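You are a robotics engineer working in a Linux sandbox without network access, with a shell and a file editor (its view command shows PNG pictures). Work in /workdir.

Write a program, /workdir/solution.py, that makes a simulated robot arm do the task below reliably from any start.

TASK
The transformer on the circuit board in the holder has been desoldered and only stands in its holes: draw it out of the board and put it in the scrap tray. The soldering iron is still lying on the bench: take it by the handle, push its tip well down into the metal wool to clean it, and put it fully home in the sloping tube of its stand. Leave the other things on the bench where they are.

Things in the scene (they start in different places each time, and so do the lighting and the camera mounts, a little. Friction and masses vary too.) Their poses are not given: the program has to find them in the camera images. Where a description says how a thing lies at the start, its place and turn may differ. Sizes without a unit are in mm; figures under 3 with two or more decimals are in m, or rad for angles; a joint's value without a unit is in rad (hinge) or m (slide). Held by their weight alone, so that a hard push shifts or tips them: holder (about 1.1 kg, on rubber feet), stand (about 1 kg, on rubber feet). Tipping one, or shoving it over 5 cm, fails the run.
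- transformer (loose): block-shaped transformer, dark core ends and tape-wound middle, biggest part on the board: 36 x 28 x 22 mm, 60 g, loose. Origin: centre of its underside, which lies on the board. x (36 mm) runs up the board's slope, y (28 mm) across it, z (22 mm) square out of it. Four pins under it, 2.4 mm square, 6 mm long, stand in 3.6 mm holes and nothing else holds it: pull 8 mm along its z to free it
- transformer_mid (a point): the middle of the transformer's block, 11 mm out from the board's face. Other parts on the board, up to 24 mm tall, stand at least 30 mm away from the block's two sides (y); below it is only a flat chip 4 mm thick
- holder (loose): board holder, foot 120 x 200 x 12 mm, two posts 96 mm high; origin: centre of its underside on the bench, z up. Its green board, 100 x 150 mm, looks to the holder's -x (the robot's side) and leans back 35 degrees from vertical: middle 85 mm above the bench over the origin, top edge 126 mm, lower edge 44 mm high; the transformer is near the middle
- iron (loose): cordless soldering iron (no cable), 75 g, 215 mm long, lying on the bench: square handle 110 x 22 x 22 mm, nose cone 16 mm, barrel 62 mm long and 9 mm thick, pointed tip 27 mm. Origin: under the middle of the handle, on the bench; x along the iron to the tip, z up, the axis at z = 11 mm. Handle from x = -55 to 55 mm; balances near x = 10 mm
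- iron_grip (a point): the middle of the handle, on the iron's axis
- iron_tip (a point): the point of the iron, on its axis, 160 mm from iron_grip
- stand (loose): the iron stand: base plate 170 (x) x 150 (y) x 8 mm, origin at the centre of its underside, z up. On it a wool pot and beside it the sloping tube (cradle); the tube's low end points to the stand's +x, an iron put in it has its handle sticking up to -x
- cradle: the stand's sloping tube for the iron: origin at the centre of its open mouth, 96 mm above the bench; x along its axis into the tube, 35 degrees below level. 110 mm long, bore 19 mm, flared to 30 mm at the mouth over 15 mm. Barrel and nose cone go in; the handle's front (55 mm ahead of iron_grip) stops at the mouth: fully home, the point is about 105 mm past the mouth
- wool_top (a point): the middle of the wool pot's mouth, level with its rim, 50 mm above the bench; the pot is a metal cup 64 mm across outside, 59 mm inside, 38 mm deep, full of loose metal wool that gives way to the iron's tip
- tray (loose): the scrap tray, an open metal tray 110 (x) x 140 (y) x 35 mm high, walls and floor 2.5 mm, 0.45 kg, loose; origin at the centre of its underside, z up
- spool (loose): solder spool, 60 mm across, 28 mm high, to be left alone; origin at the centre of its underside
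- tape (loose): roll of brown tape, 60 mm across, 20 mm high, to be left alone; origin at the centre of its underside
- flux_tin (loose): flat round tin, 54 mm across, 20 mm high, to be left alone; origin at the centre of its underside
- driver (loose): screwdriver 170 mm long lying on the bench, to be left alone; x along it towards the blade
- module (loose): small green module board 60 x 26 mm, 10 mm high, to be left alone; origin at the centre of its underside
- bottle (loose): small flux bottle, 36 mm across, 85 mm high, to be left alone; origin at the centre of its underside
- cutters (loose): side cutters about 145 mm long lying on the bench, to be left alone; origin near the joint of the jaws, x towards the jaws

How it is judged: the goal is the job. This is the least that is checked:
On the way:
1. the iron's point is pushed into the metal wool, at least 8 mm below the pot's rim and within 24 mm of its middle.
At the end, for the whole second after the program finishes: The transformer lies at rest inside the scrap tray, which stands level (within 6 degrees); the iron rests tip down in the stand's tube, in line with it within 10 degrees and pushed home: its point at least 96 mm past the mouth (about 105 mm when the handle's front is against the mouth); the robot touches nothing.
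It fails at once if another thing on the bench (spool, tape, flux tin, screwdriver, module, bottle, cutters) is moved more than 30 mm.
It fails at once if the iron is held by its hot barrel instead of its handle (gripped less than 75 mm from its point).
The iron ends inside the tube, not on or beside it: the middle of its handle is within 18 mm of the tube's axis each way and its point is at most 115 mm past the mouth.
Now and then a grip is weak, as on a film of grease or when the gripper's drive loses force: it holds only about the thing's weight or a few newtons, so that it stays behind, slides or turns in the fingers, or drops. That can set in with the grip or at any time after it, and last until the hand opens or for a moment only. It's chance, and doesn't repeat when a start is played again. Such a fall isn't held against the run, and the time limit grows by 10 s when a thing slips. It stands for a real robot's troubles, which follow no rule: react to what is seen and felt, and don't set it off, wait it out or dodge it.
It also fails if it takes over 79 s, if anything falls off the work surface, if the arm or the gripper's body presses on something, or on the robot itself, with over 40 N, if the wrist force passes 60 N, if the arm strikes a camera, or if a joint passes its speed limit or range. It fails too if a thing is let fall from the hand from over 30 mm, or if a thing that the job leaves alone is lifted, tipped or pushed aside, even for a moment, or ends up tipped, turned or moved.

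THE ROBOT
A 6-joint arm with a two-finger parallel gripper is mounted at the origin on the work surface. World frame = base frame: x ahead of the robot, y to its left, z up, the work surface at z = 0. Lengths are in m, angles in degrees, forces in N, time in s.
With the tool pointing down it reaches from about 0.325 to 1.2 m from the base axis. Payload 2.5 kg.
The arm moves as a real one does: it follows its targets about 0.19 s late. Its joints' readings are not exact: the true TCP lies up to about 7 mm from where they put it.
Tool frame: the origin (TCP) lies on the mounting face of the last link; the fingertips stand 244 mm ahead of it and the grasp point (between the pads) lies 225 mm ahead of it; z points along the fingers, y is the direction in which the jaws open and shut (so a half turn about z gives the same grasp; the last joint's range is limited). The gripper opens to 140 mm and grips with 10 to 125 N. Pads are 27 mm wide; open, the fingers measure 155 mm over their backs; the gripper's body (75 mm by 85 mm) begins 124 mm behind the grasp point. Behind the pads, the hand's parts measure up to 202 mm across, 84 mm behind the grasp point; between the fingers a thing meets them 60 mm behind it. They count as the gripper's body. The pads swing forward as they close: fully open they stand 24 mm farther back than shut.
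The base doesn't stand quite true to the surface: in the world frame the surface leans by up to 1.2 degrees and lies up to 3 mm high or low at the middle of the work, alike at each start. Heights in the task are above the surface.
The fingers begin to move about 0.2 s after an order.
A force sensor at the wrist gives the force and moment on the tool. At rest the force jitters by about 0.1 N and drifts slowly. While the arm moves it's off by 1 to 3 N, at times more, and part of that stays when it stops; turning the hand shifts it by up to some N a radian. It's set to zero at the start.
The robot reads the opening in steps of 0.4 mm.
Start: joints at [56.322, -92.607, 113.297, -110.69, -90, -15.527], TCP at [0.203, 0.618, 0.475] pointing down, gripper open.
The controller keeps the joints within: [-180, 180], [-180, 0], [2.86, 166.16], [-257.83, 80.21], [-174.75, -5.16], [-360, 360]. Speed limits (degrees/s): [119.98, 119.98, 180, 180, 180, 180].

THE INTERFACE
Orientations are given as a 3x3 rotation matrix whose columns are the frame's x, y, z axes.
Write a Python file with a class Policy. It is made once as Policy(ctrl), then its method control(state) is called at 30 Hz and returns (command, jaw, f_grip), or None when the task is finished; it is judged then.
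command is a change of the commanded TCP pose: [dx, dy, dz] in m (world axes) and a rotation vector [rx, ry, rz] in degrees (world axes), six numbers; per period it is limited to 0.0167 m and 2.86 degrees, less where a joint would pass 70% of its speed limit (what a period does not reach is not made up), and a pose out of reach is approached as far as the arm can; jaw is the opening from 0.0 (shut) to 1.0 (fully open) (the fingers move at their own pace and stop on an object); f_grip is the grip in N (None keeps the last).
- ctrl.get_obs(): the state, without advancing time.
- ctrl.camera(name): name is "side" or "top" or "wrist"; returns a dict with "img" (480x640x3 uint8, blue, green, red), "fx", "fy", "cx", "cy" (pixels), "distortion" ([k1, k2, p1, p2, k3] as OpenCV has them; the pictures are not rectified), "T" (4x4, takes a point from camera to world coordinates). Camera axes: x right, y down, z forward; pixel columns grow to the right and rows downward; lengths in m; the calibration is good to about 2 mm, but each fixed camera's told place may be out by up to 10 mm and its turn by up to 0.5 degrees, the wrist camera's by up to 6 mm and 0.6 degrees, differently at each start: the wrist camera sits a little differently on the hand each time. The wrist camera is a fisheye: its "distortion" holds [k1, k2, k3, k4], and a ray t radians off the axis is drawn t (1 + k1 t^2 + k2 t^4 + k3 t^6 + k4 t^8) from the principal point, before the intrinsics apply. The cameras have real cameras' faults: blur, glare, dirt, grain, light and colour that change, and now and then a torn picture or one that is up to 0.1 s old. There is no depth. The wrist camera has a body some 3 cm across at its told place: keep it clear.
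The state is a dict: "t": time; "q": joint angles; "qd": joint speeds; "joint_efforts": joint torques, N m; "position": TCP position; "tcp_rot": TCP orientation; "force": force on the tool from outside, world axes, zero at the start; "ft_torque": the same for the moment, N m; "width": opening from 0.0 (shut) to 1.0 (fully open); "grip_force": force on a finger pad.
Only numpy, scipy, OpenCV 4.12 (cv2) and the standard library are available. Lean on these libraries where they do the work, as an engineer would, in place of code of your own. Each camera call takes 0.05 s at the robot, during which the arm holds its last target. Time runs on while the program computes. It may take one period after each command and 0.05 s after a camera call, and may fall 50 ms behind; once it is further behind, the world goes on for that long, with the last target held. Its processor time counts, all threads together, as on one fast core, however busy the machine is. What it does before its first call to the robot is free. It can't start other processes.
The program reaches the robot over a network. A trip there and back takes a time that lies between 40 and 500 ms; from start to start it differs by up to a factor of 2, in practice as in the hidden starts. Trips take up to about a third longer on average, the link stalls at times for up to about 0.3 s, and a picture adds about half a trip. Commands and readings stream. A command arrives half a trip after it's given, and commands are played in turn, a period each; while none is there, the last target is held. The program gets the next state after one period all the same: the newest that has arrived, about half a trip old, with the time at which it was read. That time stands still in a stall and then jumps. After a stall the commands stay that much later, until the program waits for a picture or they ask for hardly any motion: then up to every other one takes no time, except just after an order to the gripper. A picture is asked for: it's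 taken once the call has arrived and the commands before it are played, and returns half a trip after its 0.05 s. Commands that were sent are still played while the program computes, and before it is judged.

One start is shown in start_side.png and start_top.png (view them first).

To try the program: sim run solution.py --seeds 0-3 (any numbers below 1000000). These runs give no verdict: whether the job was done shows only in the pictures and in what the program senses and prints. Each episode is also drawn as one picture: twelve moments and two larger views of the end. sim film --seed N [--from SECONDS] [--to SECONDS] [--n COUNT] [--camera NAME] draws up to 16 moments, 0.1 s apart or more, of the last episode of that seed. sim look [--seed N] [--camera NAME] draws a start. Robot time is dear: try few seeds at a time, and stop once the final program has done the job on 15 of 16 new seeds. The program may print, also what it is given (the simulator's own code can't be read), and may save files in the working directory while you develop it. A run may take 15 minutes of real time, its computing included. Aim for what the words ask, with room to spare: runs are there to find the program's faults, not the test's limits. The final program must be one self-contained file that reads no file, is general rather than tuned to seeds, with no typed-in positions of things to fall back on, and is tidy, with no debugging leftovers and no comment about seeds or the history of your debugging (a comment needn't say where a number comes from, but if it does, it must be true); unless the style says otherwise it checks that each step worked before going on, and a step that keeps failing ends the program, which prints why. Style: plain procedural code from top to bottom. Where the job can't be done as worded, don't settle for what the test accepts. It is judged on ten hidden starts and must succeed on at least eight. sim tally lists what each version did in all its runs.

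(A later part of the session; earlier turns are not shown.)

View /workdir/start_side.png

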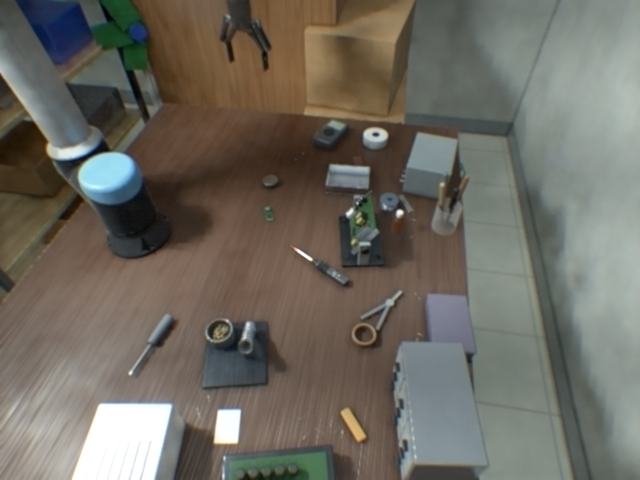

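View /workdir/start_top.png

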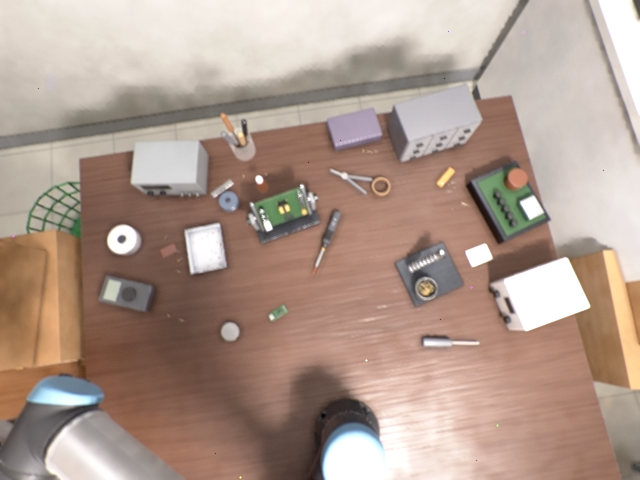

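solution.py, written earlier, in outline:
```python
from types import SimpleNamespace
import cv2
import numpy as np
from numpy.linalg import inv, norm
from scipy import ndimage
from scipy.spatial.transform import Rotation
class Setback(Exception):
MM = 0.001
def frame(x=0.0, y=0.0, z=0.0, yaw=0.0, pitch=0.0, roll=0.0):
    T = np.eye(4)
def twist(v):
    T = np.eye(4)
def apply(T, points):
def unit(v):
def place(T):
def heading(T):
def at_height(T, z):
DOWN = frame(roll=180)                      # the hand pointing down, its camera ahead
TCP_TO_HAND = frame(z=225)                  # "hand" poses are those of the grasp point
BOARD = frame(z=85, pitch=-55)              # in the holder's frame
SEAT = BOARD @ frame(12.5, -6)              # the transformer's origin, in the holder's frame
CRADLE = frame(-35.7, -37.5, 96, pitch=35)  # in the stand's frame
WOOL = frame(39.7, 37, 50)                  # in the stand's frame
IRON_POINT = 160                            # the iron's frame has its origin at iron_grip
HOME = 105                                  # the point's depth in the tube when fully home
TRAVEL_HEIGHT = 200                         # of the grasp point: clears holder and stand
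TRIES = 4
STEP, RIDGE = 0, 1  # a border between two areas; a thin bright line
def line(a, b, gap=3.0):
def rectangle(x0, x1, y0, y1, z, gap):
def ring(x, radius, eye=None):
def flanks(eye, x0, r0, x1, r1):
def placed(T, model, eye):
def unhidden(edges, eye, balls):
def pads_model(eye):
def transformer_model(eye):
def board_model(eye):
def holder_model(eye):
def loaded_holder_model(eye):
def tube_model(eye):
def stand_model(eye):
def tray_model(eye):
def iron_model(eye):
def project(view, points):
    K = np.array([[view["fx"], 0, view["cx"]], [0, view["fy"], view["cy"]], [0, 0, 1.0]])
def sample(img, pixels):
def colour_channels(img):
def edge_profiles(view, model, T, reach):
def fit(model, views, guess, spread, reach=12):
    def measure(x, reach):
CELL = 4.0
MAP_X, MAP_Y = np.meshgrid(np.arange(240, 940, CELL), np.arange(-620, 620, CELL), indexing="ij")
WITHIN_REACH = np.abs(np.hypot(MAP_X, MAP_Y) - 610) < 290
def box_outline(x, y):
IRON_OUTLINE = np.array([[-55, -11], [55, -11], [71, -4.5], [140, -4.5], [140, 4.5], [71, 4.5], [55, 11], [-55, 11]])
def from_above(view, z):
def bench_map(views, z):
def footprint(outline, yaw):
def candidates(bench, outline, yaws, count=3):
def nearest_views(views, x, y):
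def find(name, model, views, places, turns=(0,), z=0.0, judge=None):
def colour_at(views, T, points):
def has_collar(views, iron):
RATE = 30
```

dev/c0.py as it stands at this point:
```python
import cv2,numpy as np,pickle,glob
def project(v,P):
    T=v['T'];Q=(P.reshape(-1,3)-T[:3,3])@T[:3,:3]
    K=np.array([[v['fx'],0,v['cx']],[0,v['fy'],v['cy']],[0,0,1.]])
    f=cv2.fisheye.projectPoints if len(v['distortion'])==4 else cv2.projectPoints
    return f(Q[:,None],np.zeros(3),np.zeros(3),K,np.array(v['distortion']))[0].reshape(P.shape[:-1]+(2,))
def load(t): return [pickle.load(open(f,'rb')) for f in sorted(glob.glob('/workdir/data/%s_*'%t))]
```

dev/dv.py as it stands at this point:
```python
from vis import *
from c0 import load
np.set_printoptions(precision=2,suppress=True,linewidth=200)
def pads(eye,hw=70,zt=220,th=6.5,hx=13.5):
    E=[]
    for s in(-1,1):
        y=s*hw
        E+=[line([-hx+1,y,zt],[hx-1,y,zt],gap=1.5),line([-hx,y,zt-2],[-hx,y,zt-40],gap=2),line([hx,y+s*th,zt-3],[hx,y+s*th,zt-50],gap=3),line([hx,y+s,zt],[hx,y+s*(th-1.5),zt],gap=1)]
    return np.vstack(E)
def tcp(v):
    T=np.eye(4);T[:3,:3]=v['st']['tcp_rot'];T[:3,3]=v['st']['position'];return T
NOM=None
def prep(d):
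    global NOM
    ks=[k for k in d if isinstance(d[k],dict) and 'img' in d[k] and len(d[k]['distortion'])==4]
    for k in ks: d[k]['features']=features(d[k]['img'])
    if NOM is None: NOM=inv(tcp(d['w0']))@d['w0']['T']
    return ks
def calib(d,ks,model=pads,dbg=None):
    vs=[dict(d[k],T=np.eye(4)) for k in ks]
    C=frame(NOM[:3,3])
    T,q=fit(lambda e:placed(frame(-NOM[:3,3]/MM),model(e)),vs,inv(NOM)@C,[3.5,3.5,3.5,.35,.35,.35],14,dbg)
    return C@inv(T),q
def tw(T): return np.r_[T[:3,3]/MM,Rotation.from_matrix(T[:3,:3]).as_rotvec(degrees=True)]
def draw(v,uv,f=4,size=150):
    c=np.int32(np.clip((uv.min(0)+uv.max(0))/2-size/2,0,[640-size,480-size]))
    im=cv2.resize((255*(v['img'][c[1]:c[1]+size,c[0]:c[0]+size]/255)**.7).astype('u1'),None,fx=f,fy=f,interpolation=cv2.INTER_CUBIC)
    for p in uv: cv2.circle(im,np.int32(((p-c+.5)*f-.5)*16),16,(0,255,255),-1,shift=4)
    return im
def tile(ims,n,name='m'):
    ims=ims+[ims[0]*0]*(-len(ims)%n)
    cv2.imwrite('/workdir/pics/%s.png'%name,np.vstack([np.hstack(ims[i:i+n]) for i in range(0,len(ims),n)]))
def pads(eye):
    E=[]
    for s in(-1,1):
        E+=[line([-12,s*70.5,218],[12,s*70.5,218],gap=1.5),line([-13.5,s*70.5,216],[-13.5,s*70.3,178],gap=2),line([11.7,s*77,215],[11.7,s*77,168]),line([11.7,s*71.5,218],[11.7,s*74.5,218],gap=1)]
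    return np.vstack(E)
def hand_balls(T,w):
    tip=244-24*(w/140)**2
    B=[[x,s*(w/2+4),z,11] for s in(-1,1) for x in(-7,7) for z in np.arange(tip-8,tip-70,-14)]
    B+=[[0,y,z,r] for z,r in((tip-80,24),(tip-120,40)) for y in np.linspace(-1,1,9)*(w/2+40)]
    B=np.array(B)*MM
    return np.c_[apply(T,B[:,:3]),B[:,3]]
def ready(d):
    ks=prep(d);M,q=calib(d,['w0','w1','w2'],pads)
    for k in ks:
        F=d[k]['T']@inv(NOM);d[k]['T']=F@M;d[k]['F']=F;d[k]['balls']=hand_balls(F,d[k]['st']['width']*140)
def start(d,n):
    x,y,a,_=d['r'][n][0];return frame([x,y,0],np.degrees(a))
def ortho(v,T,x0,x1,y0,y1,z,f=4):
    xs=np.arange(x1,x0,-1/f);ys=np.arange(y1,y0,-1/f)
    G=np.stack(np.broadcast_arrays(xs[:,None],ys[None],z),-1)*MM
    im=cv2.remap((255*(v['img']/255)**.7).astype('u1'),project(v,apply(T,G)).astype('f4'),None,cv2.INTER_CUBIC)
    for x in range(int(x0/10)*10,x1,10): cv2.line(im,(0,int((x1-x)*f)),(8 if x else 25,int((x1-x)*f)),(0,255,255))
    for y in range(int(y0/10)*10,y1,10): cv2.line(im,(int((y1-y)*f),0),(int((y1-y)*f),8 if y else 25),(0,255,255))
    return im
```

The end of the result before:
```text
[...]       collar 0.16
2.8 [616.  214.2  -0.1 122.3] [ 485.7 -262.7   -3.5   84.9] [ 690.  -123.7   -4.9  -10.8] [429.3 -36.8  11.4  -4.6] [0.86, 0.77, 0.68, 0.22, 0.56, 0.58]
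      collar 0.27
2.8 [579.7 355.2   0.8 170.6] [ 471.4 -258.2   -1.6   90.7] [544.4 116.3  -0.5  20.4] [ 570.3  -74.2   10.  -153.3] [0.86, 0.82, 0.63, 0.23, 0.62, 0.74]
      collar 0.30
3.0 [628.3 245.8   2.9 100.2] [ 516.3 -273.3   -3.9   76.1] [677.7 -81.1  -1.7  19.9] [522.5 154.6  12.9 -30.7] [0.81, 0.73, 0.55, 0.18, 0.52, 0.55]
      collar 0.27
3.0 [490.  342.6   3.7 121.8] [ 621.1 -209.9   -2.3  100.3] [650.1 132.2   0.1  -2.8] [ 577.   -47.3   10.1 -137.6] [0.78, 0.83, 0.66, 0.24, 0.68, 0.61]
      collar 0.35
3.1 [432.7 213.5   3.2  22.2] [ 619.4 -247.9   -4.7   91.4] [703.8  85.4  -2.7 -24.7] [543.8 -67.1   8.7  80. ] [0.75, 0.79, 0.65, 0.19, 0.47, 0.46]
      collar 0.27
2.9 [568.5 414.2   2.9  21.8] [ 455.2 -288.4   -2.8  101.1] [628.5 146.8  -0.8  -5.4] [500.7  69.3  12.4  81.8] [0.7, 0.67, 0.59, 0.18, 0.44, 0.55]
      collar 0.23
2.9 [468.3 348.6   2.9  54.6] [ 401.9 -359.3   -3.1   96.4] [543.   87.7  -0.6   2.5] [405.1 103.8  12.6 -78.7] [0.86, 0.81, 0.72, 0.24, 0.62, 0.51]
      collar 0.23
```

```bash
cd /workdir; cat > dev/an.py <<'E'
import sys,pickle,glob;sys.path.insert(0,'/workdir');sys.dont_write_bytecode=True
import solution as S
from solution import *
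np.set_printoptions(precision=1,suppress=True,linewidth=200)
def L(tag): return [pickle.load(open(f,'rb')) for f in sorted(glob.glob('/workdir/data/%s_*'%tag))]
def tw(T): return np.r_[place(T),Rotation.from_matrix(T[:3,:3]).as_rotvec(degrees=True)]
def fits(d,t0=0):
    for f in d['fits']:
        if f['t']>=t0: print('%5.1f %-20s %-12s %-12s q=%.2f'%(f['t'],f['model'],f['by'],f['ids'],f['q']),place(f['T']),tw(inv(f['guess'])@f['T']))
def views(d,ids=None,name='m',n=4,crop=(170,20,300,320),f=1.6):
    ims=[]
    for v in d['views']:
        if ids is not None and v['id'] not in ids: continue
        x,y,w,h=crop;im=cv2.resize((255*(v['img'][y:y+h,x:x+w]/255)**.75).astype('u1'),None,fx=f,fy=f,interpolation=cv2.INTER_CUBIC)
        for F in d['fits']:
            if F['ids'][-1]==v['id'] and hasattr(S,F['model']) and F['q']>=0 and not F.get('skip'):
                E=getattr(S,F['model'])(place(inv(F['T'])@v['T']))
                for p in project(v,apply(F['T'],E[::2,:3]*MM)): cv2.circle(im,np.int32(((p-[x,y]+.5)*f-.5)*16),10,(0,255,255),-1,shift=4)
        cv2.putText(im,'%d t=%.1f'%(v['id'],v['t']),(5,20),0,.7,(255,255,0),2);ims.append(im)
    ims+=[ims[0]*0]*(-len(ims)%n)
    cv2.imwrite('/workdir/pics/%s.png'%name,np.vstack([np.hstack(ims[i:i+n]) for i in range(0,len(ims),n)]))
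def trace(d,t0,t1,step=3):
    for r in np.array(d['log'])[::step]:
        if t0<=r[0]<=t1: print('%.2f'%r[0],r[1:4],'w %.1f g %.1f'%(r[4],r[5]),r[6:9],r[9:12]-r[6:9])
E
sim run dev/run.py --seeds 0-1; cd dev; python3 -c "
from an import *
D=L('c')
for d in D: fits(d);print(d['ev'])
views(D[0],range(3,20))"
```

View /workdir/pics/m.png

```text
seed 0: ran (37.66 s, 1.52 s of it while the program computed)
  peaks (forces smoothed over 0.04 s; joint_speed as a share of its limit): {'wrist_N': 53.66, 'joint_speed': 0.6}
  printed:
    Giving up: the iron is not where it should be
    survey@0.2 draw_out@5.2 lay_in_tray@12.9 pick_up_iron@18.1 clean_tip@24.3 stow_iron@31.6 end@35.7
seed 1: ran (34.03 s, 1.51 s of it while the program computed)
  peaks (forces smoothed over 0.04 s; joint_speed as a share of its limit): {'wrist_N': 11.85, 'joint_speed': 0.57}
  printed:
    Giving up: the iron is not where it should be
    survey@0.1 draw_out@5.1 lay_in_tray@12.3 pick_up_iron@17.1 clean_tip@22.1 stow_iron@28.3 end@32.1
seed 0 drawn, picture: /workdir/pics/film_21_0.png
seed 1 drawn, picture: /workdir/pics/film_21_1.png
2 run
  5.2 <lambda>             calibrate_camera [0, 1, 2]    q=0.80 [ 0.7  2.2 -0.8] [-1.9  0.7 -1.3  0.1  0.  -0.1]
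  5.2 tray_model           find         [2, 1]       q=0.75 [ 540.6 -360.4   -8.4] [-7.1  4.5 -8.4  0.  -0.  -0.8]
  5.2 stand_model          find         [0, 1]       q=0.51 [480.4 243.6   3.6] [-1.5  3.3  3.6  0.1 -0.1  2. ]
  5.2 stand_model          find         [0, 1]       q=0.24 [480.1 243.8   2.1] [ 1.4 -3.7  2.1 -0.1  0.7  2.3]
  5.2 loaded_holder_model  find         [1, 0]       q=0.61 [693.7  87.2  -3.1] [-2.6  3.  -3.1  1.   0.5  1.6]
  5.2 iron_model           find         [1, 2]       q=0.58 [579.4 -58.8  12.3] [ 0.7 -1.1  1.3 -0.2 -0.3 -1.1]
  8.7 loaded_holder_model  measure      [3]          q=0.65 [693.5  87.4  -4.5] [-0.3  0.1 -1.4  0.1 -0.1  0. ]
  8.7 transformer_model    draw_out     [3]          q=0.88 [700.6  78.9  90.4] [-0.1 -0.1 -0.1  0.  -0.   0. ]
 15.1 tray_model           measure      [5]          q=0.97 [ 540.4 -361.8   -4.6] [-1.   0.9  3.7 -0.1 -0.1 -0.2]
 15.1 transformer_model    lay_in_tray  [5]          q=0.98 [ 542.9 -357.5   59.3] [ 3.6  1.  -4.  -0.1  4.6 -0. ]
 21.3 iron_model           measure      [7]          q=0.57 [580.  -63.   12.7] [-1.1  4.1  0.4  0.   0.  -0.3]
 21.3 iron_model           pick_up_iron [0, 1, 2, 7] q=0.53 [580.5 -59.2  10.6] [-0.  -3.9 -2.1 -0.   0.5  0.7]
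 21.3 iron_model           pick_up_iron [7]          q=0.58 [580.7 -61.5  10.6] [-0.5  2.3 -0.   0.   0.  -0. ]
 24.3 iron_model           measure      [8]          q=0.53 [580.6 -61.6  35.1] [ 0.1  0.1 -0.4  0.   0.8 -0.2]
 27.4 iron_model           measure      [9]          q=0.72 [420.1 167.6 217. ] [-0.1  0.3  0.  -0.  -0.  -0.2]
 27.4 stand_model          clean_tip    [9]          q=0.70 [480.  238.7  -0.6] [-4.8 -1.  -4.2  0.4  0.2  0.1]
 30.1 iron_model           measure      [10]         q=0.66 [432.1 201.6 156. ] [-0.1  0.2 -0.1 -0.  -0.  -0.2]
 30.1 stand_model          clean_tip    [10]         q=0.62 [480.1 239.1   0.5] [ 0.3 -0.1  1.   0.2 -0.3 -0. ]
 33.1 iron_model           measure      [11]         q=0.66 [469.   58.4 194. ] [-0.1  0.1 -0.1  0.   0.4 -0. ]
 33.1 stand_model          stow_iron    [11]         q=0.71 [480.  241.2   0.1] [2.3 0.6 0.6 0.  0.1 0.1]
 35.7 iron_model           measure      [12]         q=0.20 [493.  145.9 133.2] [0.4 0.1 0.1 0.  0.1 0.1]
 35.7 iron_model           measure      [13]         q=0.16 [492.9 146.1 133. ] [0.6 0.3 0.  0.  0.1 0.1]
 35.7 iron_model           measure      [14]         q=0.14 [492.7 146.1 133. ] [ 0.6  0.5 -0.   0.   0.2  0.2]
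[(0.1583, 'survey', 0), (5.2333, 'draw_out', 133), (10.1583, 'close_hand', 222), (12.8583, 'lay_in_tray', 303), (16.7917, 'open_hand', 408), (18.125, 'pick_up_iron', 448), (22.9583, 'close_hand', 580), (24.325, 'clean_tip', 621), (31.65, 'stow_iron', 815)]
  5.1 <lambda>             calibrate_camera [0, 1, 2]    q=0.85 [-4.9  1.   0.2] [-1.  -4.9 -0.1  0.2  0.  -0.1]
  5.1 tray_model           find         [0, 1]       q=0.78 [395.9 354.5   4.7] [-5.5 -0.5  4.7  0.3 -0.6  2.8]
  5.1 stand_model          find         [2, 1]       q=0.69 [ 447.1 -326.9   -3.9] [-6.9  0.9 -3.9  0.1 -0.2  1.6]
  5.1 stand_model          find         [2, 1]       q=0.25 [ 447.2 -326.8   -4.8] [ 6.8 -0.8 -4.8 -0.5 -0.2  1.4]
  5.1 loaded_holder_model  find         [1, 0]       q=0.68 [658.4 114.3  -0.7] [ 0.7 -2.8 -0.7  1.  -0.1 -3. ]
  5.1 iron_model           find         [1, 2]       q=0.66 [471.1 -39.1  11. ] [-0.5  1.1  0.   0.  -0.2 -1.6]
  8.3 loaded_holder_model  measure      [3]          q=0.64 [658.5 114.3  -1.1] [ 0.  -0.2 -0.3  0.2 -0.1 -0. ]
  8.3 transformer_model    draw_out     [3]          q=0.80 [668.6 112.1  93.4] [-0.8 -0.1 -0.   0.  -0.   0. ]
 14.4 tray_model           measure      [5]          q=0.94 [395.3 354.2   2.7] [-0.4  0.5 -1.9  0.1 -0.   0.4]
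 14.4 transformer_model    lay_in_tray  [5]          q=0.96 [395.5 354.7  76.8] [-0.4  0.2  0.5 -0.  -0.2  0. ]
 19.4 iron_model           measure      [7]          q=0.51 [471.3 -40.7  11.2] [-0.3 -1.5  0.2  0.   0.   0.2]
 19.4 iron_model           pick_up_iron [0, 1, 2, 7] q=0.61 [471.3 -40.2  12.6] [0.2 0.5 1.4 0.  0.3 0.1]
 19.4 iron_model           pick_up_iron [7]          q=0.58 [471.3 -40.9  12.3] [-0.2 -0.7 -0.3  0.   0.   0.4]
 22.1 iron_model           measure      [8]          q=0.46 [471.3 -40.9  37.1] [-0.1 -0.  -0.2  0.1  0.6  0.1]
 24.6 iron_model           measure      [9]          q=0.67 [ 412.9 -418.1  209.1] [ 0.  -0.  -0.2  0.   0.6  0.1]
 24.6 stand_model          clean_tip    [9]          q=0.70 [ 447.5 -327.9   -4.2] [-0.9 -0.4 -0.3  0.3 -0.1 -0.2]
 27.0 iron_model           measure      [10]         q=0.59 [ 412.7 -379.2  152. ] [-0.5  0.2 -0.3  0.   0.7 -0.3]
 27.0 stand_model          clean_tip    [10]         q=0.69 [ 446.7 -326.8   -2.8] [ 1.1  0.8  1.3  0.2 -0.6 -0.2]
 29.6 iron_model           measure      [11]         q=0.54 [ 490.5 -504.9  189. ] [-0.1  0.1 -0.3  0.   1.   0. ]
 29.6 stand_model          stow_iron    [11]         q=0.69 [ 448.  -327.7   -3.6] [ 0.1 -0.4  0.6 -0.2  0.4  0.2]
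 32.1 iron_model           measure      [12]         q=0.25 [ 487.3 -415.3  129.3] [ 0.4  0.8 -0.2 -0.   0.7  0.4]
 32.1 iron_model           measure      [13]         q=0.29 [ 487.4 -415.3  128.8] [ 0.7  0.7 -0.6  0.   1.1  0.6]
 32.1 iron_model           measure      [14]         q=0.31 [ 487.4 -415.5  129.4] [ 0.2  0.8 -0.2  0.   0.6  0.6]
[(0.125, 'survey', 0), (5.0583, 'draw_out', 131), (9.65, 'close_hand', 212), (12.2833, 'lay_in_tray', 291), (15.825, 'open_hand', 386), (17.0917, 'pick_up_iron', 424), (20.7417, 'close_hand', 522), (22.075, 'clean_tip', 562), (28.3167, 'stow_iron', 732)]
```

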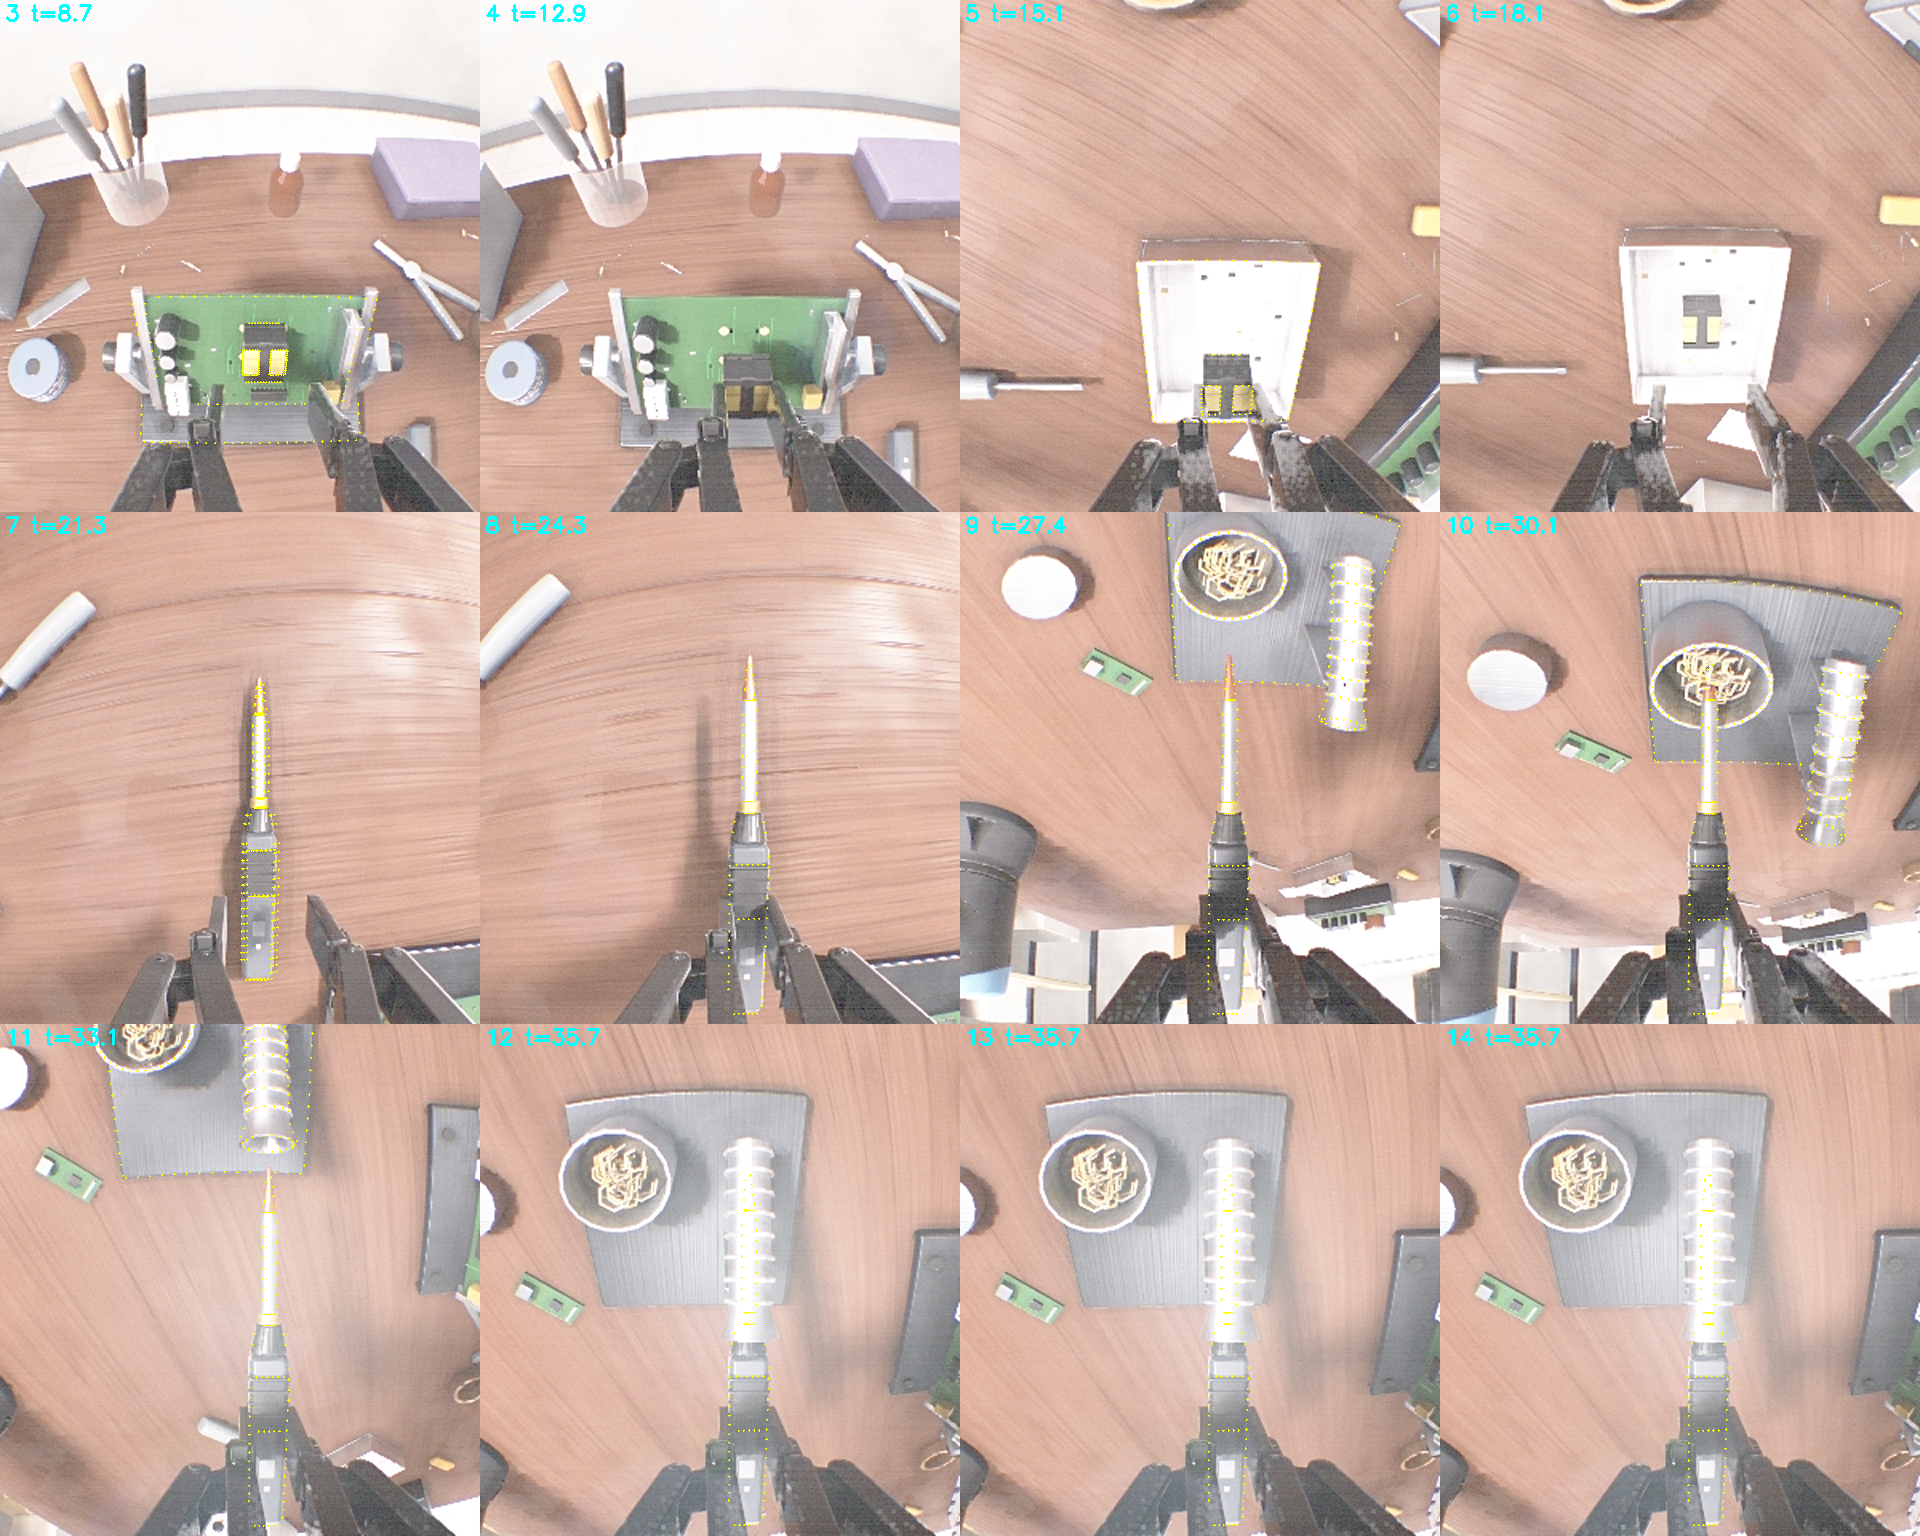

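```bash
cd /workdir/dev; python3 -c "
from an import *
D=L('c')
trace(D[0],9.8,13,2);print();trace(D[0],15.5,17.5,2);print();trace(D[0],22.6,24.3,2);print();trace(D[0],28.5,30.8,4);print();trace(D[0],34,36,4);print();trace(D[1],9.5,12,2);print();trace(D[1],20.5,22,2)"
```

```text
9.82 [ 1.6 -1.6  0.5] w 50.0 g 0.0 [671.8  80.7 117.7] [10.1 -0.7 -7.9]
9.89 [ 0.6 -1.7  0.6] w 50.0 g 0.0 [675.2  80.4 115.1] [ 6.7 -0.5 -5.3]
9.94 [ 1.1 -1.2  0.4] w 50.0 g 0.0 [677.1  80.3 113.6] [ 4.8 -0.3 -3.8]
10.03 [ 1.2 -0.9 -0.2] w 50.0 g 0.0 [679.5  80.1 111.8] [ 2.4 -0.2 -1.9]
10.09 [ 1.6 -1.4  0.9] w 50.0 g 0.0 [680.6  80.  110.8] [ 1.3 -0.1 -1. ]
10.16 [ 1.3 -1.1  0.7] w 50.0 g 0.0 [681.2  80.  110.3] [ 0.7 -0.  -0.5]
10.22 [ 1.1 -1.4  1. ] w 50.0 g 0.0 [681.6  79.9 110.1] [ 0.3 -0.  -0.3]
10.29 [ 1.4 -1.8  0.9] w 50.0 g 0.0 [681.7  79.9 109.9] [ 0.2 -0.  -0.1]
10.36 [ 1.4 -1.8  1. ] w 50.0 g 0.0 [681.9  79.9 109.9] [ 0.  -0.  -0.1]
10.43 [ 1.5 -1.6  1. ] w 50.0 g 0.0 [681.9  79.9 109.9] [ 0.1 -0.  -0. ]
10.49 [ 1.3 -1.7  0.9] w 47.6 g 0.0 [681.9  79.9 109.8] [ 0. -0. -0.]
10.56 [ 1.2 -1.5  1. ] w 31.8 g 0.0 [681.9  79.9 109.8] [ 0. -0. -0.]
10.61 [-3.1 -2.2  5.3] w 26.6 g 27.3 [681.9  79.9 109.9] [-0.   0.  -0.1]
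10.69 [-2.1 -2.1  4.7] w 26.6 g 27.2 [681.9  79.9 110. ] [-0.   0.1 -0.1]
10.76 [ 0.2 -4.8  2.7] w 26.6 g 26.9 [681.9  79.9 109.9] [-0.   0.  -0.1]
10.82 [ 1.3 -3.6  0.9] w 27.0 g 18.5 [682.   79.8 109.9] [-0.1  0.1 -0.1]
10.89 [ 1.3 -3.2  1.2] w 27.8 g 2.9 [681.9  79.8 109.9] [-0.   0.1 -0.1]
10.96 [ 1.2 -3.   1.1] w 27.8 g 2.4 [681.9  79.8 109.9] [-0.   0.1 -0. ]
11.01 [ 1.2 -3.   1.1] w 27.8 g 2.3 [681.9  79.8 109.9] [-0.2  0.2  0.1]
11.09 [ 1.2 -3.   1.2] w 27.8 g 2.3 [682.   79.8 109.9] [-0.6  0.2  0.4]
11.16 [ 1.1 -3.   1.1] w 27.8 g 2.3 [682.   79.8 109.9] [-1.3  0.2  0.9]
11.22 [ 1.4 -3.   0.9] w 27.8 g 2.3 [681.9  79.8 109.9] [-2.2  0.3  1.5]
11.29 [ 1.1 -3.1  0.7] w 27.8 g 2.3 [681.8  79.8 110. ] [-3.1  0.3  2.2]
11.37 [ 1.1 -3.2  0.8] w 27.8 g 2.3 [681.5  79.8 110.2] [-3.9  0.4  2.7]
11.43 [ 1.4 -3.5  0.1] w 27.8 g 2.3 [681.1  79.8 110.5] [-4.6  0.4  3.2]
11.49 [ 1.2 -2.9 -0. ] w 27.8 g 2.3 [680.3  79.9 110.9] [-4.9  0.4  3.5]
11.55 [ 1.3 -2.9  0.7] w 27.8 g 2.2 [679.6  79.9 111.5] [-4.9  0.4  3.5]
11.62 [ 1.1 -3.   1.1] w 27.8 g 2.1 [678.5  80.  112.3] [-4.4  0.4  3.1]
11.69 [ 1.2 -3.2  1.3] w 27.8 g 1.9 [677.5  80.1 113. ] [-3.7  0.3  2.6]
11.76 [ 1.4 -2.9  1. ] w 27.8 g 1.8 [676.5  80.2 113.7] [-2.7  0.3  1.9]
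11.82 [ 1.  -2.6  0.9] w 27.8 g 1.8 [675.6  80.2 114.3] [-1.8  0.2  1.3]
11.89 [ 1.6 -2.8  0.5] w 27.8 g 2.2 [674.9  80.3 114.8] [-1.1  0.1  0.8]
11.96 [ 1.9 -2.3  0.6] w 27.8 g 2.3 [674.5  80.3 115.2] [-1.   0.1  0.6]
12.03 [ 1.5 -2.5  0.5] w 27.8 g 2.2 [674.1  80.4 115.4] [-2.1  0.2  1.5]
12.09 [ 1.7 -2.2  0.7] w 27.8 g 2.3 [674.   80.4 115.5] [-4.7  0.3  3.3]
12.16 [ 1.7 -2.1  0.5] w 27.8 g 2.3 [673.9  80.4 115.6] [-8.5  0.6  6. ]
12.22 [ 1.7 -2.3  0.7] w 27.8 g 2.3 [673.6  80.4 115.8] [-13.4   0.9   9.4]
12.29 [ 1.9 -1.7 -0. ] w 25.8 g 28.7 [672.5  80.5 116.5] [-16.8   1.1  12. ]
12.36 [ 2.4 -1.  -0.2] w 25.8 g 28.7 [670.6  80.6 117.8] [-18.3   1.2  13. ]
12.43 [ 1.2 -1.  -0.2] w 25.8 g 28.7 [667.7  80.8 119.8] [-17.4   1.1  12.5]
12.49 [ 1.  -0.5 -0. ] w 25.8 g 28.7 [663.9  81.1 122.5] [-14.5   0.9  10.5]
12.56 [ 1.2 -0.5  0.3] w 25.8 g 28.7 [659.9  81.3 125.4] [-10.5   0.7   7.5]
12.62 [ 0.8 -1.4  0.5] w 25.8 g 28.7 [656.2  81.6 128. ] [-6.9  0.4  5. ]
12.69 [ 0.6 -1.8  0.4] w 25.8 g 28.7 [653.5  81.7 130.1] [-4.1  0.2  2.9]
12.76 [ 0.8 -1.4  0.6] w 25.8 g 28.7 [651.6  81.9 131.4] [-2.2  0.1  1.5]
12.82 [ 1.3 -1.5  0.3] w 25.8 g 28.7 [650.5  81.9 132.2] [-1.1  0.   0.8]

15.53 [ 0.5 -0.7 -1.3] w 25.8 g 28.7 [ 544.6 -357.5   89.6] [ 0.  -0.2 -7.7]
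15.59 [ 0.7 -0.9 -1.1] w 25.8 g 28.7 [ 544.6 -357.5   89.4] [ -0.   -0.3 -13.1]
15.66 [ 1.5 -0.9 -1.3] w 25.8 g 28.7 [ 544.7 -357.6   88.6] [ -0.1  -0.5 -19. ]
15.72 [ 1.5 -0.5 -0.6] w 25.8 g 28.7 [ 544.7 -357.6   86.8] [ -0.2  -0.6 -23.9]
15.79 [ 1.4 -0.3 -1.1] w 25.8 g 28.7 [ 544.7 -357.7   83.8] [ -0.2  -0.6 -27.5]
15.86 [ 1.2 -0.2 -1.5] w 25.8 g 28.7 [ 544.8 -357.9   79.4] [ -0.2  -0.7 -29.8]
15.93 [ 1.4 -0.3 -2.1] w 25.8 g 28.7 [ 544.7 -357.9   74. ] [ -0.2  -0.7 -30.6]
16.00 [ 0.5 -0.6 -0.5] w 25.8 g 28.7 [ 544.7 -358.1   67.2] [ -0.2  -0.7 -28.5]
16.06 [ 1.5 -1.  -1.1] w 25.8 g 28.7 [ 544.6 -358.2   61.6] [ -0.2  -0.6 -26.2]
16.12 [ 1.1 -0.6 -1.8] w 25.8 g 28.7 [ 544.6 -358.4   55.2] [ -0.1  -0.5 -21.5]
16.19 [ 1.3 -0.9 -2.1] w 25.8 g 28.7 [ 544.5 -358.5   49. ] [ -0.   -0.4 -15.7]
16.24 [ 1.3 -1.  -2.1] w 25.8 g 28.7 [ 544.5 -358.6   45. ] [ -0.   -0.3 -11.6]
16.32 [ 0.4  2.3 18.4] w 25.8 g 30.5 [ 544.4 -358.7   39.6] [ 0.  -0.1 -3.7]
16.39 [-3.8  5.  44.1] w 25.8 g 32.4 [ 545.3 -360.    38.4] [-0.8  1.3  1.2]
16.40 [-4.1  5.4 45.7] w 25.8 g 32.5 [ 545.4 -360.1   38.3] [-0.9  1.4  1.3]
16.52 [-3.9  6.  50.5] w 25.8 g 32.9 [ 546.2 -361.    37.8] [-1.8  2.4  1.8]
16.59 [-1.9  1.3 39.1] w 25.8 g 32.0 [ 546.2 -361.    38.1] [-1.8  2.3  1.5]
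16.66 [ 1.3 -4.5 20. ] w 25.8 g 30.5 [ 546.  -360.7   38.7] [-1.6  2.   0.9]
16.73 [ 1.6 -2.3 11.8] w 25.8 g 29.8 [ 545.6 -360.2   39.4] [-1.2  1.5  0.2]
16.79 [ 1.6 -2.   7.4] w 25.8 g 29.5 [ 545.3 -359.7   39.7] [-0.9  1.  -0.1]
16.86 [ 1.7 -1.8  5.8] w 25.8 g 29.4 [ 545.  -359.3   39.9] [-0.6  0.7 -0.3]
16.92 [ 1.7 -1.7  4.8] w 25.8 g 29.3 [ 544.9 -359.2   40. ] [-0.5  0.5 -0.4]
16.99 [ 1.6 -1.7  4.4] w 25.8 g 29.2 [ 544.8 -359.1   40. ] [-0.4  0.4 -0.4]
17.06 [ 1.6 -1.6  4.3] w 25.8 g 29.2 [ 544.8 -359.1   40.1] [-0.4  0.4 -0.4]
17.12 [ 1.1 -1.1  1.1] w 28.2 g 2.1 [ 544.8 -359.    40. ] [-0.4  0.3 -0.4]
17.19 [ 0.8 -0.7 -0.9] w 44.1 g 0.0 [ 544.5 -358.8   39.7] [-0.1  0.1 -0.1]
17.26 [ 0.8 -0.7 -0.8] w 48.0 g 0.0 [ 544.4 -358.7   39.6] [-0. -0.  5.]
17.32 [ 0.7 -0.7 -1. ] w 48.0 g 0.0 [ 544.4 -358.7   39.6] [ 0.  -0.  16.6]
17.38 [ 0.9 -0.8 -0.9] w 48.0 g 0.0 [ 544.4 -358.7   39.6] [-0.  -0.  32.2]
17.46 [ 0.7 -0.8 -2.1] w 48.0 g 0.0 [ 544.3 -358.6   40.2] [ 0.1 -0.1 47.2]

22.62 [-3.1 -2.2  0.2] w 48.0 g 0.0 [570.5 -59.8  36.2] [  0.2  -0.7 -12.6]
22.69 [-2.4 -1.9  0.6] w 48.0 g 0.0 [570.5 -60.   32.7] [ 0.2 -0.5 -9.2]
22.76 [-2.5 -1.6  0.4] w 48.0 g 0.0 [570.5 -60.2  29.6] [ 0.1 -0.4 -6.1]
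22.82 [-1.9 -1.  -0.4] w 48.0 g 0.0 [570.5 -60.3  27.1] [ 0.2 -0.2 -3.6]
22.88 [-2.  -1.2 -0.2] w 48.0 g 0.0 [570.6 -60.4  25.6] [ 0.1 -0.2 -2.1]
22.96 [-2.6 -1.5 -0.3] w 48.0 g 0.0 [570.6 -60.4  24.5] [ 0.1 -0.1 -1. ]
23.02 [-2.4 -1.8  0. ] w 48.0 g 0.0 [570.6 -60.5  24. ] [ 0.1 -0.1 -0.5]
23.09 [-2.2 -1.9  0.1] w 48.0 g 0.0 [570.6 -60.5  23.8] [ 0.1 -0.  -0.2]
23.16 [-2.3 -1.8  0.2] w 48.0 g 0.0 [570.7 -60.5  23.7] [ 0.  -0.  -0.1]
23.23 [-2.4 -1.7  0.1] w 48.0 g 0.0 [570.7 -60.5  23.6] [ 0.  -0.  -0.1]
23.29 [-2.2 -1.7  0.1] w 45.7 g 0.0 [570.7 -60.5  23.6] [-0.  -0.  -0.1]
23.36 [-2.2 -1.8  0.1] w 29.8 g 0.0 [570.7 -60.5  23.6] [ 0. -0. -0.]
23.43 [-1.4 -1.8  2.4] w 18.7 g 60.5 [571.1 -60.7  23.9] [-0.4  0.2 -0.4]
23.49 [-2.  -1.7  5.1] w 18.7 g 60.7 [571.1 -60.7  23.9] [-0.4  0.2 -0.4]
23.56 [-2.1 -1.8  5.1] w 18.7 g 60.7 [571.1 -60.7  23.9] [-0.4  0.2  1.3]
23.62 [-2.2 -1.8  5. ] w 18.7 g 60.7 [571.1 -60.7  23.9] [-0.4  0.2  5.2]
23.68 [-2.2 -1.8  5.2] w 18.7 g 60.7 [571.1 -60.7  23.9] [-0.4  0.1 10.8]
23.76 [-2.1 -1.5 -0.9] w 18.7 g 60.2 [570.9 -60.6  23.9] [-0.2  0.1 16.2]
23.81 [-1.8 -1.5 -1.6] w 18.7 g 60.2 [570.6 -60.5  24.4] [ 0.1 -0.  20.8]
23.90 [-1.9 -1.5 -1.7] w 18.7 g 60.2 [570.5 -60.4  27.6] [ 0.2 -0.1 20.4]
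23.96 [-1.2 -1.9 -1.5] w 18.7 g 60.2 [570.5 -60.4  30.9] [ 0.2 -0.1 17.6]
24.02 [-2.7 -0.9 -1.5] w 18.7 g 60.2 [570.6 -60.5  35.5] [ 0.1 -0.1 13. ]
24.06 [-2.6 -1.3 -1.7] w 18.7 g 60.2 [570.6 -60.5  37.9] [ 0.1 -0.  10.6]
24.06 [-2.6 -1.3 -1.7] w 18.7 g 60.2 [570.6 -60.5  37.9] [ 0.1 -0.  10.6]
24.06 [-2.6 -1.3 -1.7] w 18.7 g 60.2 [570.6 -60.5  37.9] [ 0.1 -0.  10.6]
24.06 [-2.6 -1.3 -1.7] w 18.7 g 60.2 [570.6 -60.5  37.9] [ 0.1 -0.  10.6]

28.79 [-0.2 -0.6 -2.2] w 18.7 g 60.2 [431.4 198.1 183.8] [ 0.3  0.8 -1.2]
28.93 [-0.2 -0.7 -2.2] w 18.7 g 60.2 [431.5 198.1 183.8] [ 0.8  2.9 -4.3]
29.06 [-0.2 -0.6 -1.9] w 18.7 g 60.2 [431.5 198.3 183.5] [ 1.6  5.6 -8.4]
29.18 [-0.3 -1.2 -2.1] w 18.7 g 60.2 [431.8 199.3 182. ] [  2.1   7.6 -11.3]
29.32 [ 0.  -1.1 -1.6] w 18.7 g 60.2 [432.4 201.6 178.7] [  2.3   8.3 -12.4]
29.44 [-0.3 -0.6 -1.7] w 18.7 g 60.2 [433.1 203.9 175.2] [  2.4   8.9 -13.2]
29.59 [-1.1 -0.3 -2.4] w 18.7 g 60.2 [434.  207.2 170.3] [  2.3   8.4 -12.4]
29.73 [-0.7 -0.5 -2.6] w 18.7 g 60.2 [434.8 210.1 166. ] [  1.9   7.  -10.4]
29.86 [-0.3 -0.2 -2.4] w 18.7 g 60.2 [435.5 213.  161.7] [ 1.2  4.4 -6.5]
29.99 [-0.2  0.  -2.8] w 18.7 g 60.2 [436.2 215.4 158.1] [ 0.6  2.  -3. ]
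30.12 [-0.6 -0.6 -2. ] w 18.7 g 60.2 [436.5 216.8 156. ] [ 0.2  0.6 -0.9]
30.61 [-0.2 -0.7 -2.2] w 18.7 g 60.2 [436.7 217.4 155.1] [-0.8 -3.1  4.6]
30.74 [-0.5 -0.1 -2.4] w 18.7 g 60.2 [436.7 217.2 155.3] [ -2.9 -10.8  16.2]

34.02 [-0.5 -0.9 -0.7] w 18.7 g 60.2 [477.4  88.6 190.8] [  4.3  15.5 -11.2]
34.16 [-0.4 -0.7 -1.4] w 18.7 g 60.2 [479.1  94.8 186.3] [  4.3  15.6 -11.4]
34.28 [-0.5 -0.4 -1.8] w 18.7 g 60.2 [480.8 100.7 182.1] [  4.5  16.  -11.7]
34.42 [-0.8 -0.8 -1.9] w 18.7 g 60.2 [482.6 107.4 177.2] [  4.4  15.6 -11.4]
34.56 [-1.3  0.2 -1.4] w 18.7 g 60.2 [484.4 113.7 172.6] [  4.4  15.7 -11.4]
34.69 [-0.5 -0.6 -1.3] w 18.7 g 60.2 [486.1 120.  167.9] [  4.4  15.6 -11.4]
34.83 [-0.3  0.5 -1.5] w 18.7 g 60.2 [487.8 126.3 163.3] [  4.4  15.7 -11.5]
34.96 [-0.4 -0.7 -1.9] w 18.7 g 60.2 [489.6 132.6 158.7] [  4.4  15.7 -11.5]
35.09 [ 0.6 -1.  -2. ] w 18.7 g 60.2 [491.4 138.9 154.1] [  4.3  15.6 -11.5]
35.23 [-0.3 -0.6 -1.4] w 18.7 g 60.2 [493.1 145.2 149.5] [  3.8  13.8 -10.1]
35.36 [-0.2 -0.4 -1.2] w 18.7 g 60.2 [494.8 151.4 144.9] [ 2.6  9.2 -6.7]
35.49 [-0.4 -0.7 -1.8] w 18.7 g 60.2 [496.2 156.5 141.2] [ 1.2  4.1 -3. ]
35.62 [-0.  -0.2 -1.7] w 18.7 g 60.2 [497.  159.3 139.1] [ 0.4  1.3 -0.9]

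9.52 [-0.9 -0.1 -0.6] w 50.0 g 0.0 [652.1  98.2 114.6] [ 2.1  1.7 -1.9]
9.58 [-0.8  0.3 -0. ] w 50.0 g 0.0 [653.   99.  113.6] [ 1.1  0.9 -1. ]
9.65 [-0.7 -0.5 -0.4] w 50.0 g 0.0 [653.5  99.4 113.1] [ 0.6  0.5 -0.5]
9.72 [-0.7 -0.3 -0.2] w 50.0 g 0.0 [653.9  99.6 112.9] [ 0.3  0.2 -0.3]
9.78 [-0.9 -0.4 -0.2] w 50.0 g 0.0 [654.   99.8 112.8] [ 0.2  0.1 -0.1]
9.85 [-1.  -0.3 -0.2] w 50.0 g 0.0 [654.1  99.8 112.7] [ 0.1  0.1 -0.1]
9.92 [-1.1 -0.4 -0.3] w 50.0 g 0.0 [654.1  99.8 112.6] [ 0.1  0.  -0. ]
9.98 [-1.  -0.2 -0.4] w 42.1 g 0.0 [654.1  99.8 112.7] [ 0.  0. -0.]
10.05 [-5.5 -2.3  9. ] w 26.6 g 27.5 [654.2  99.8 112.6] [-0.  0. -0.]
10.11 [-5.2 -1.6  4.3] w 26.6 g 27.1 [654.2  99.8 112.8] [-0.   0.  -0.1]
10.18 [-4.8 -1.5  3.9] w 26.6 g 27.1 [654.2  99.8 112.8] [-0.   0.  -0.1]
10.25 [-1.6 -0.9  1.1] w 26.6 g 26.8 [654.2  99.8 112.8] [-0.   0.1 -0.1]
10.32 [-0.8 -0.6 -0. ] w 27.0 g 20.5 [654.2  99.8 112.8] [-0.1  0.  -0.1]
10.38 [-0.5 -0.5 -0. ] w 27.4 g 13.3 [654.2  99.8 112.7] [-0.1  0.  -0.1]
10.45 [-0.6 -0.4  0. ] w 27.4 g 12.8 [654.2  99.8 112.7] [-0.1 -0.  -0. ]
10.52 [-0.6 -0.5  0.1] w 27.4 g 12.8 [654.2  99.8 112.7] [-0.3 -0.2  0.2]
10.58 [-0.6 -0.5  0.1] w 27.4 g 12.7 [654.2  99.8 112.7] [-0.8 -0.5  0.5]
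10.65 [-0.5 -0.3 -0.2] w 27.4 g 12.7 [654.2  99.8 112.7] [-1.3 -1.   1.1]
10.72 [-0.7 -0.3 -0.5] w 27.4 g 12.7 [654.1  99.7 112.8] [-2.1 -1.6  1.8]
10.78 [-0.4  0.3 -0.8] w 27.4 g 12.7 [653.9  99.6 112.9] [-2.7 -2.2  2.4]
10.84 [-0.7  0.1 -0.7] w 27.4 g 12.7 [653.5  99.4 113.1] [-3.2 -2.7  2.9]
10.92 [-0.3  0.1 -0.7] w 27.4 g 12.7 [653.   98.9 113.6] [-3.4 -2.9  3.2]
10.98 [-0.5 -0.3 -0.7] w 27.4 g 12.7 [652.3  98.4 114.2] [-3.5 -3.   3.2]
11.05 [-1.  -0.2 -0.7] w 27.4 g 12.7 [651.6  97.7 114.9] [-3.3 -2.7  3. ]
11.11 [-0.9 -0.3 -1. ] w 27.4 g 12.7 [650.9  97.2 115.5] [-2.9 -2.5  2.7]
11.18 [-1.  -0.5 -1. ] w 27.4 g 12.7 [650.1  96.5 116.2] [-2.3 -1.9  2.1]
11.25 [-0.6 -0.4 -1. ] w 27.4 g 12.7 [649.3  95.8 116.9] [-1.5 -1.2  1.4]
11.32 [-0.9  0.2 -1. ] w 27.4 g 12.7 [648.7  95.4 117.4] [-0.9 -0.8  0.9]
11.38 [-0.7 -0.4 -1. ] w 27.4 g 12.7 [648.3  95.  117.8] [-0.7 -0.6  0.8]
11.45 [-0.7 -0.6 -1.2] w 27.4 g 12.7 [648.1  94.8 118.1] [-1.7 -1.4  1.6]
11.52 [-0.6 -0.6 -1.2] w 27.4 g 12.7 [647.9  94.7 118.2] [-3.6 -3.1  3.4]
11.58 [-0.6 -0.3 -1.3] w 27.4 g 12.7 [647.8  94.6 118.3] [-6.5 -5.5  6. ]
11.65 [-0.6 -0.6 -1.4] w 27.4 g 12.7 [647.3  94.2 118.6] [-10.   -8.4   9.2]
11.71 [-0.6 -0.7 -1.7] w 27.4 g 12.7 [646.5  93.5 119.4] [-12.7 -10.6  11.7]
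11.78 [ 0.   0.2 -1.8] w 27.4 g 12.7 [644.6  91.9 121.1] [-13.3 -11.2  12.3]
11.85 [-1.3 -0.3 -0.4] w 27.4 g 12.7 [642.   89.8 123.4] [-12.4 -10.4  11.4]
11.92 [-0.6  0.1 -0.8] w 27.4 g 12.7 [639.   87.2 126.2] [-10.1  -8.4   9.3]
11.98 [-0.5 -1.6 -1.1] w 27.4 g 12.7 [636.   84.6 129. ] [-7.  -5.8  6.5]

20.54 [-0.6  0.2  0.4] w 48.0 g 0.0 [480.8 -37.4  30.5] [ 0.1 -0.2 -5.3]
20.61 [-1.3 -0.9 -0.4] w 48.0 g 0.0 [480.7 -37.5  28.3] [ 0.1 -0.1 -3. ]
20.67 [-1.2 -0.3  0. ] w 48.0 g 0.0 [480.7 -37.5  27. ] [ 0.1 -0.1 -1.7]
20.74 [-1.2 -0.3  0.1] w 48.0 g 0.0 [480.8 -37.6  26.1] [ 0.  -0.  -0.8]
20.81 [-1.2 -0.4  0.2] w 48.0 g 0.0 [480.8 -37.6  25.7] [ 0.  -0.  -0.4]
20.88 [-1.3 -0.5  0. ] w 48.0 g 0.0 [480.8 -37.6  25.5] [ 0.  -0.  -0.2]
20.93 [-1.  -0.3  0.1] w 48.0 g 0.0 [480.8 -37.6  25.4] [ 0.  -0.  -0.1]
21.01 [-1.  -0.2  0.1] w 48.0 g 0.0 [480.8 -37.6  25.3] [ 0.  0. -0.]
21.07 [-1.1 -0.2  0.2] w 44.1 g 0.0 [480.8 -37.6  25.3] [-0. -0. -0.]
21.13 [-1.1 -0.2  0.1] w 27.8 g 0.0 [480.8 -37.6  25.3] [-0. -0. -0.]
21.21 [-1.5 -0.1  4.8] w 18.7 g 59.8 [481.3 -37.8  25.6] [-0.4  0.2 -0.4]
21.27 [-1.2 -0.3  6.6] w 18.7 g 60.0 [481.3 -37.8  25.6] [-0.5  0.2  0.2]
21.34 [-1.4 -0.2  6.6] w 18.7 g 60.0 [481.3 -37.8  25.6] [-0.4  0.2  3. ]
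21.41 [-1.3 -0.2  6.7] w 18.7 g 60.0 [481.2 -37.8  25.6] [-0.4  0.2  8. ]
21.48 [-0.1 -0.4  0.7] w 18.7 g 59.4 [481.2 -37.8  25.7] [-0.4  0.2 13.5]
21.54 [-1.1  0.1 -1.5] w 18.7 g 59.3 [480.8 -37.6  26.2] [ 0.1 -0.  18.5]
21.61 [-1.5 -0.5 -1.3] w 18.7 g 59.3 [480.6 -37.5  28.2] [ 0.2 -0.1 20.4]
21.68 [-0.8  0.1 -1. ] w 18.7 g 59.3 [480.6 -37.5  31.6] [ 0.2 -0.1 18.6]
21.74 [-1.1 -0.7 -0.4] w 18.7 g 59.3 [480.7 -37.5  36.1] [ 0.1 -0.1 14.1]
21.81 [-1.1  0.2  0.2] w 18.7 g 59.3 [480.8 -37.6  40.8] [-0.   0.   9.5]
21.88 [-0.9 -0.7  0.1] w 18.7 g 59.3 [480.9 -37.7  44.7] [-0.1  0.   5.6]
21.94 [-0.9 -0.1 -0.7] w 18.7 g 59.3 [480.9 -37.7  47.3] [-0.1  0.   3. ]
```

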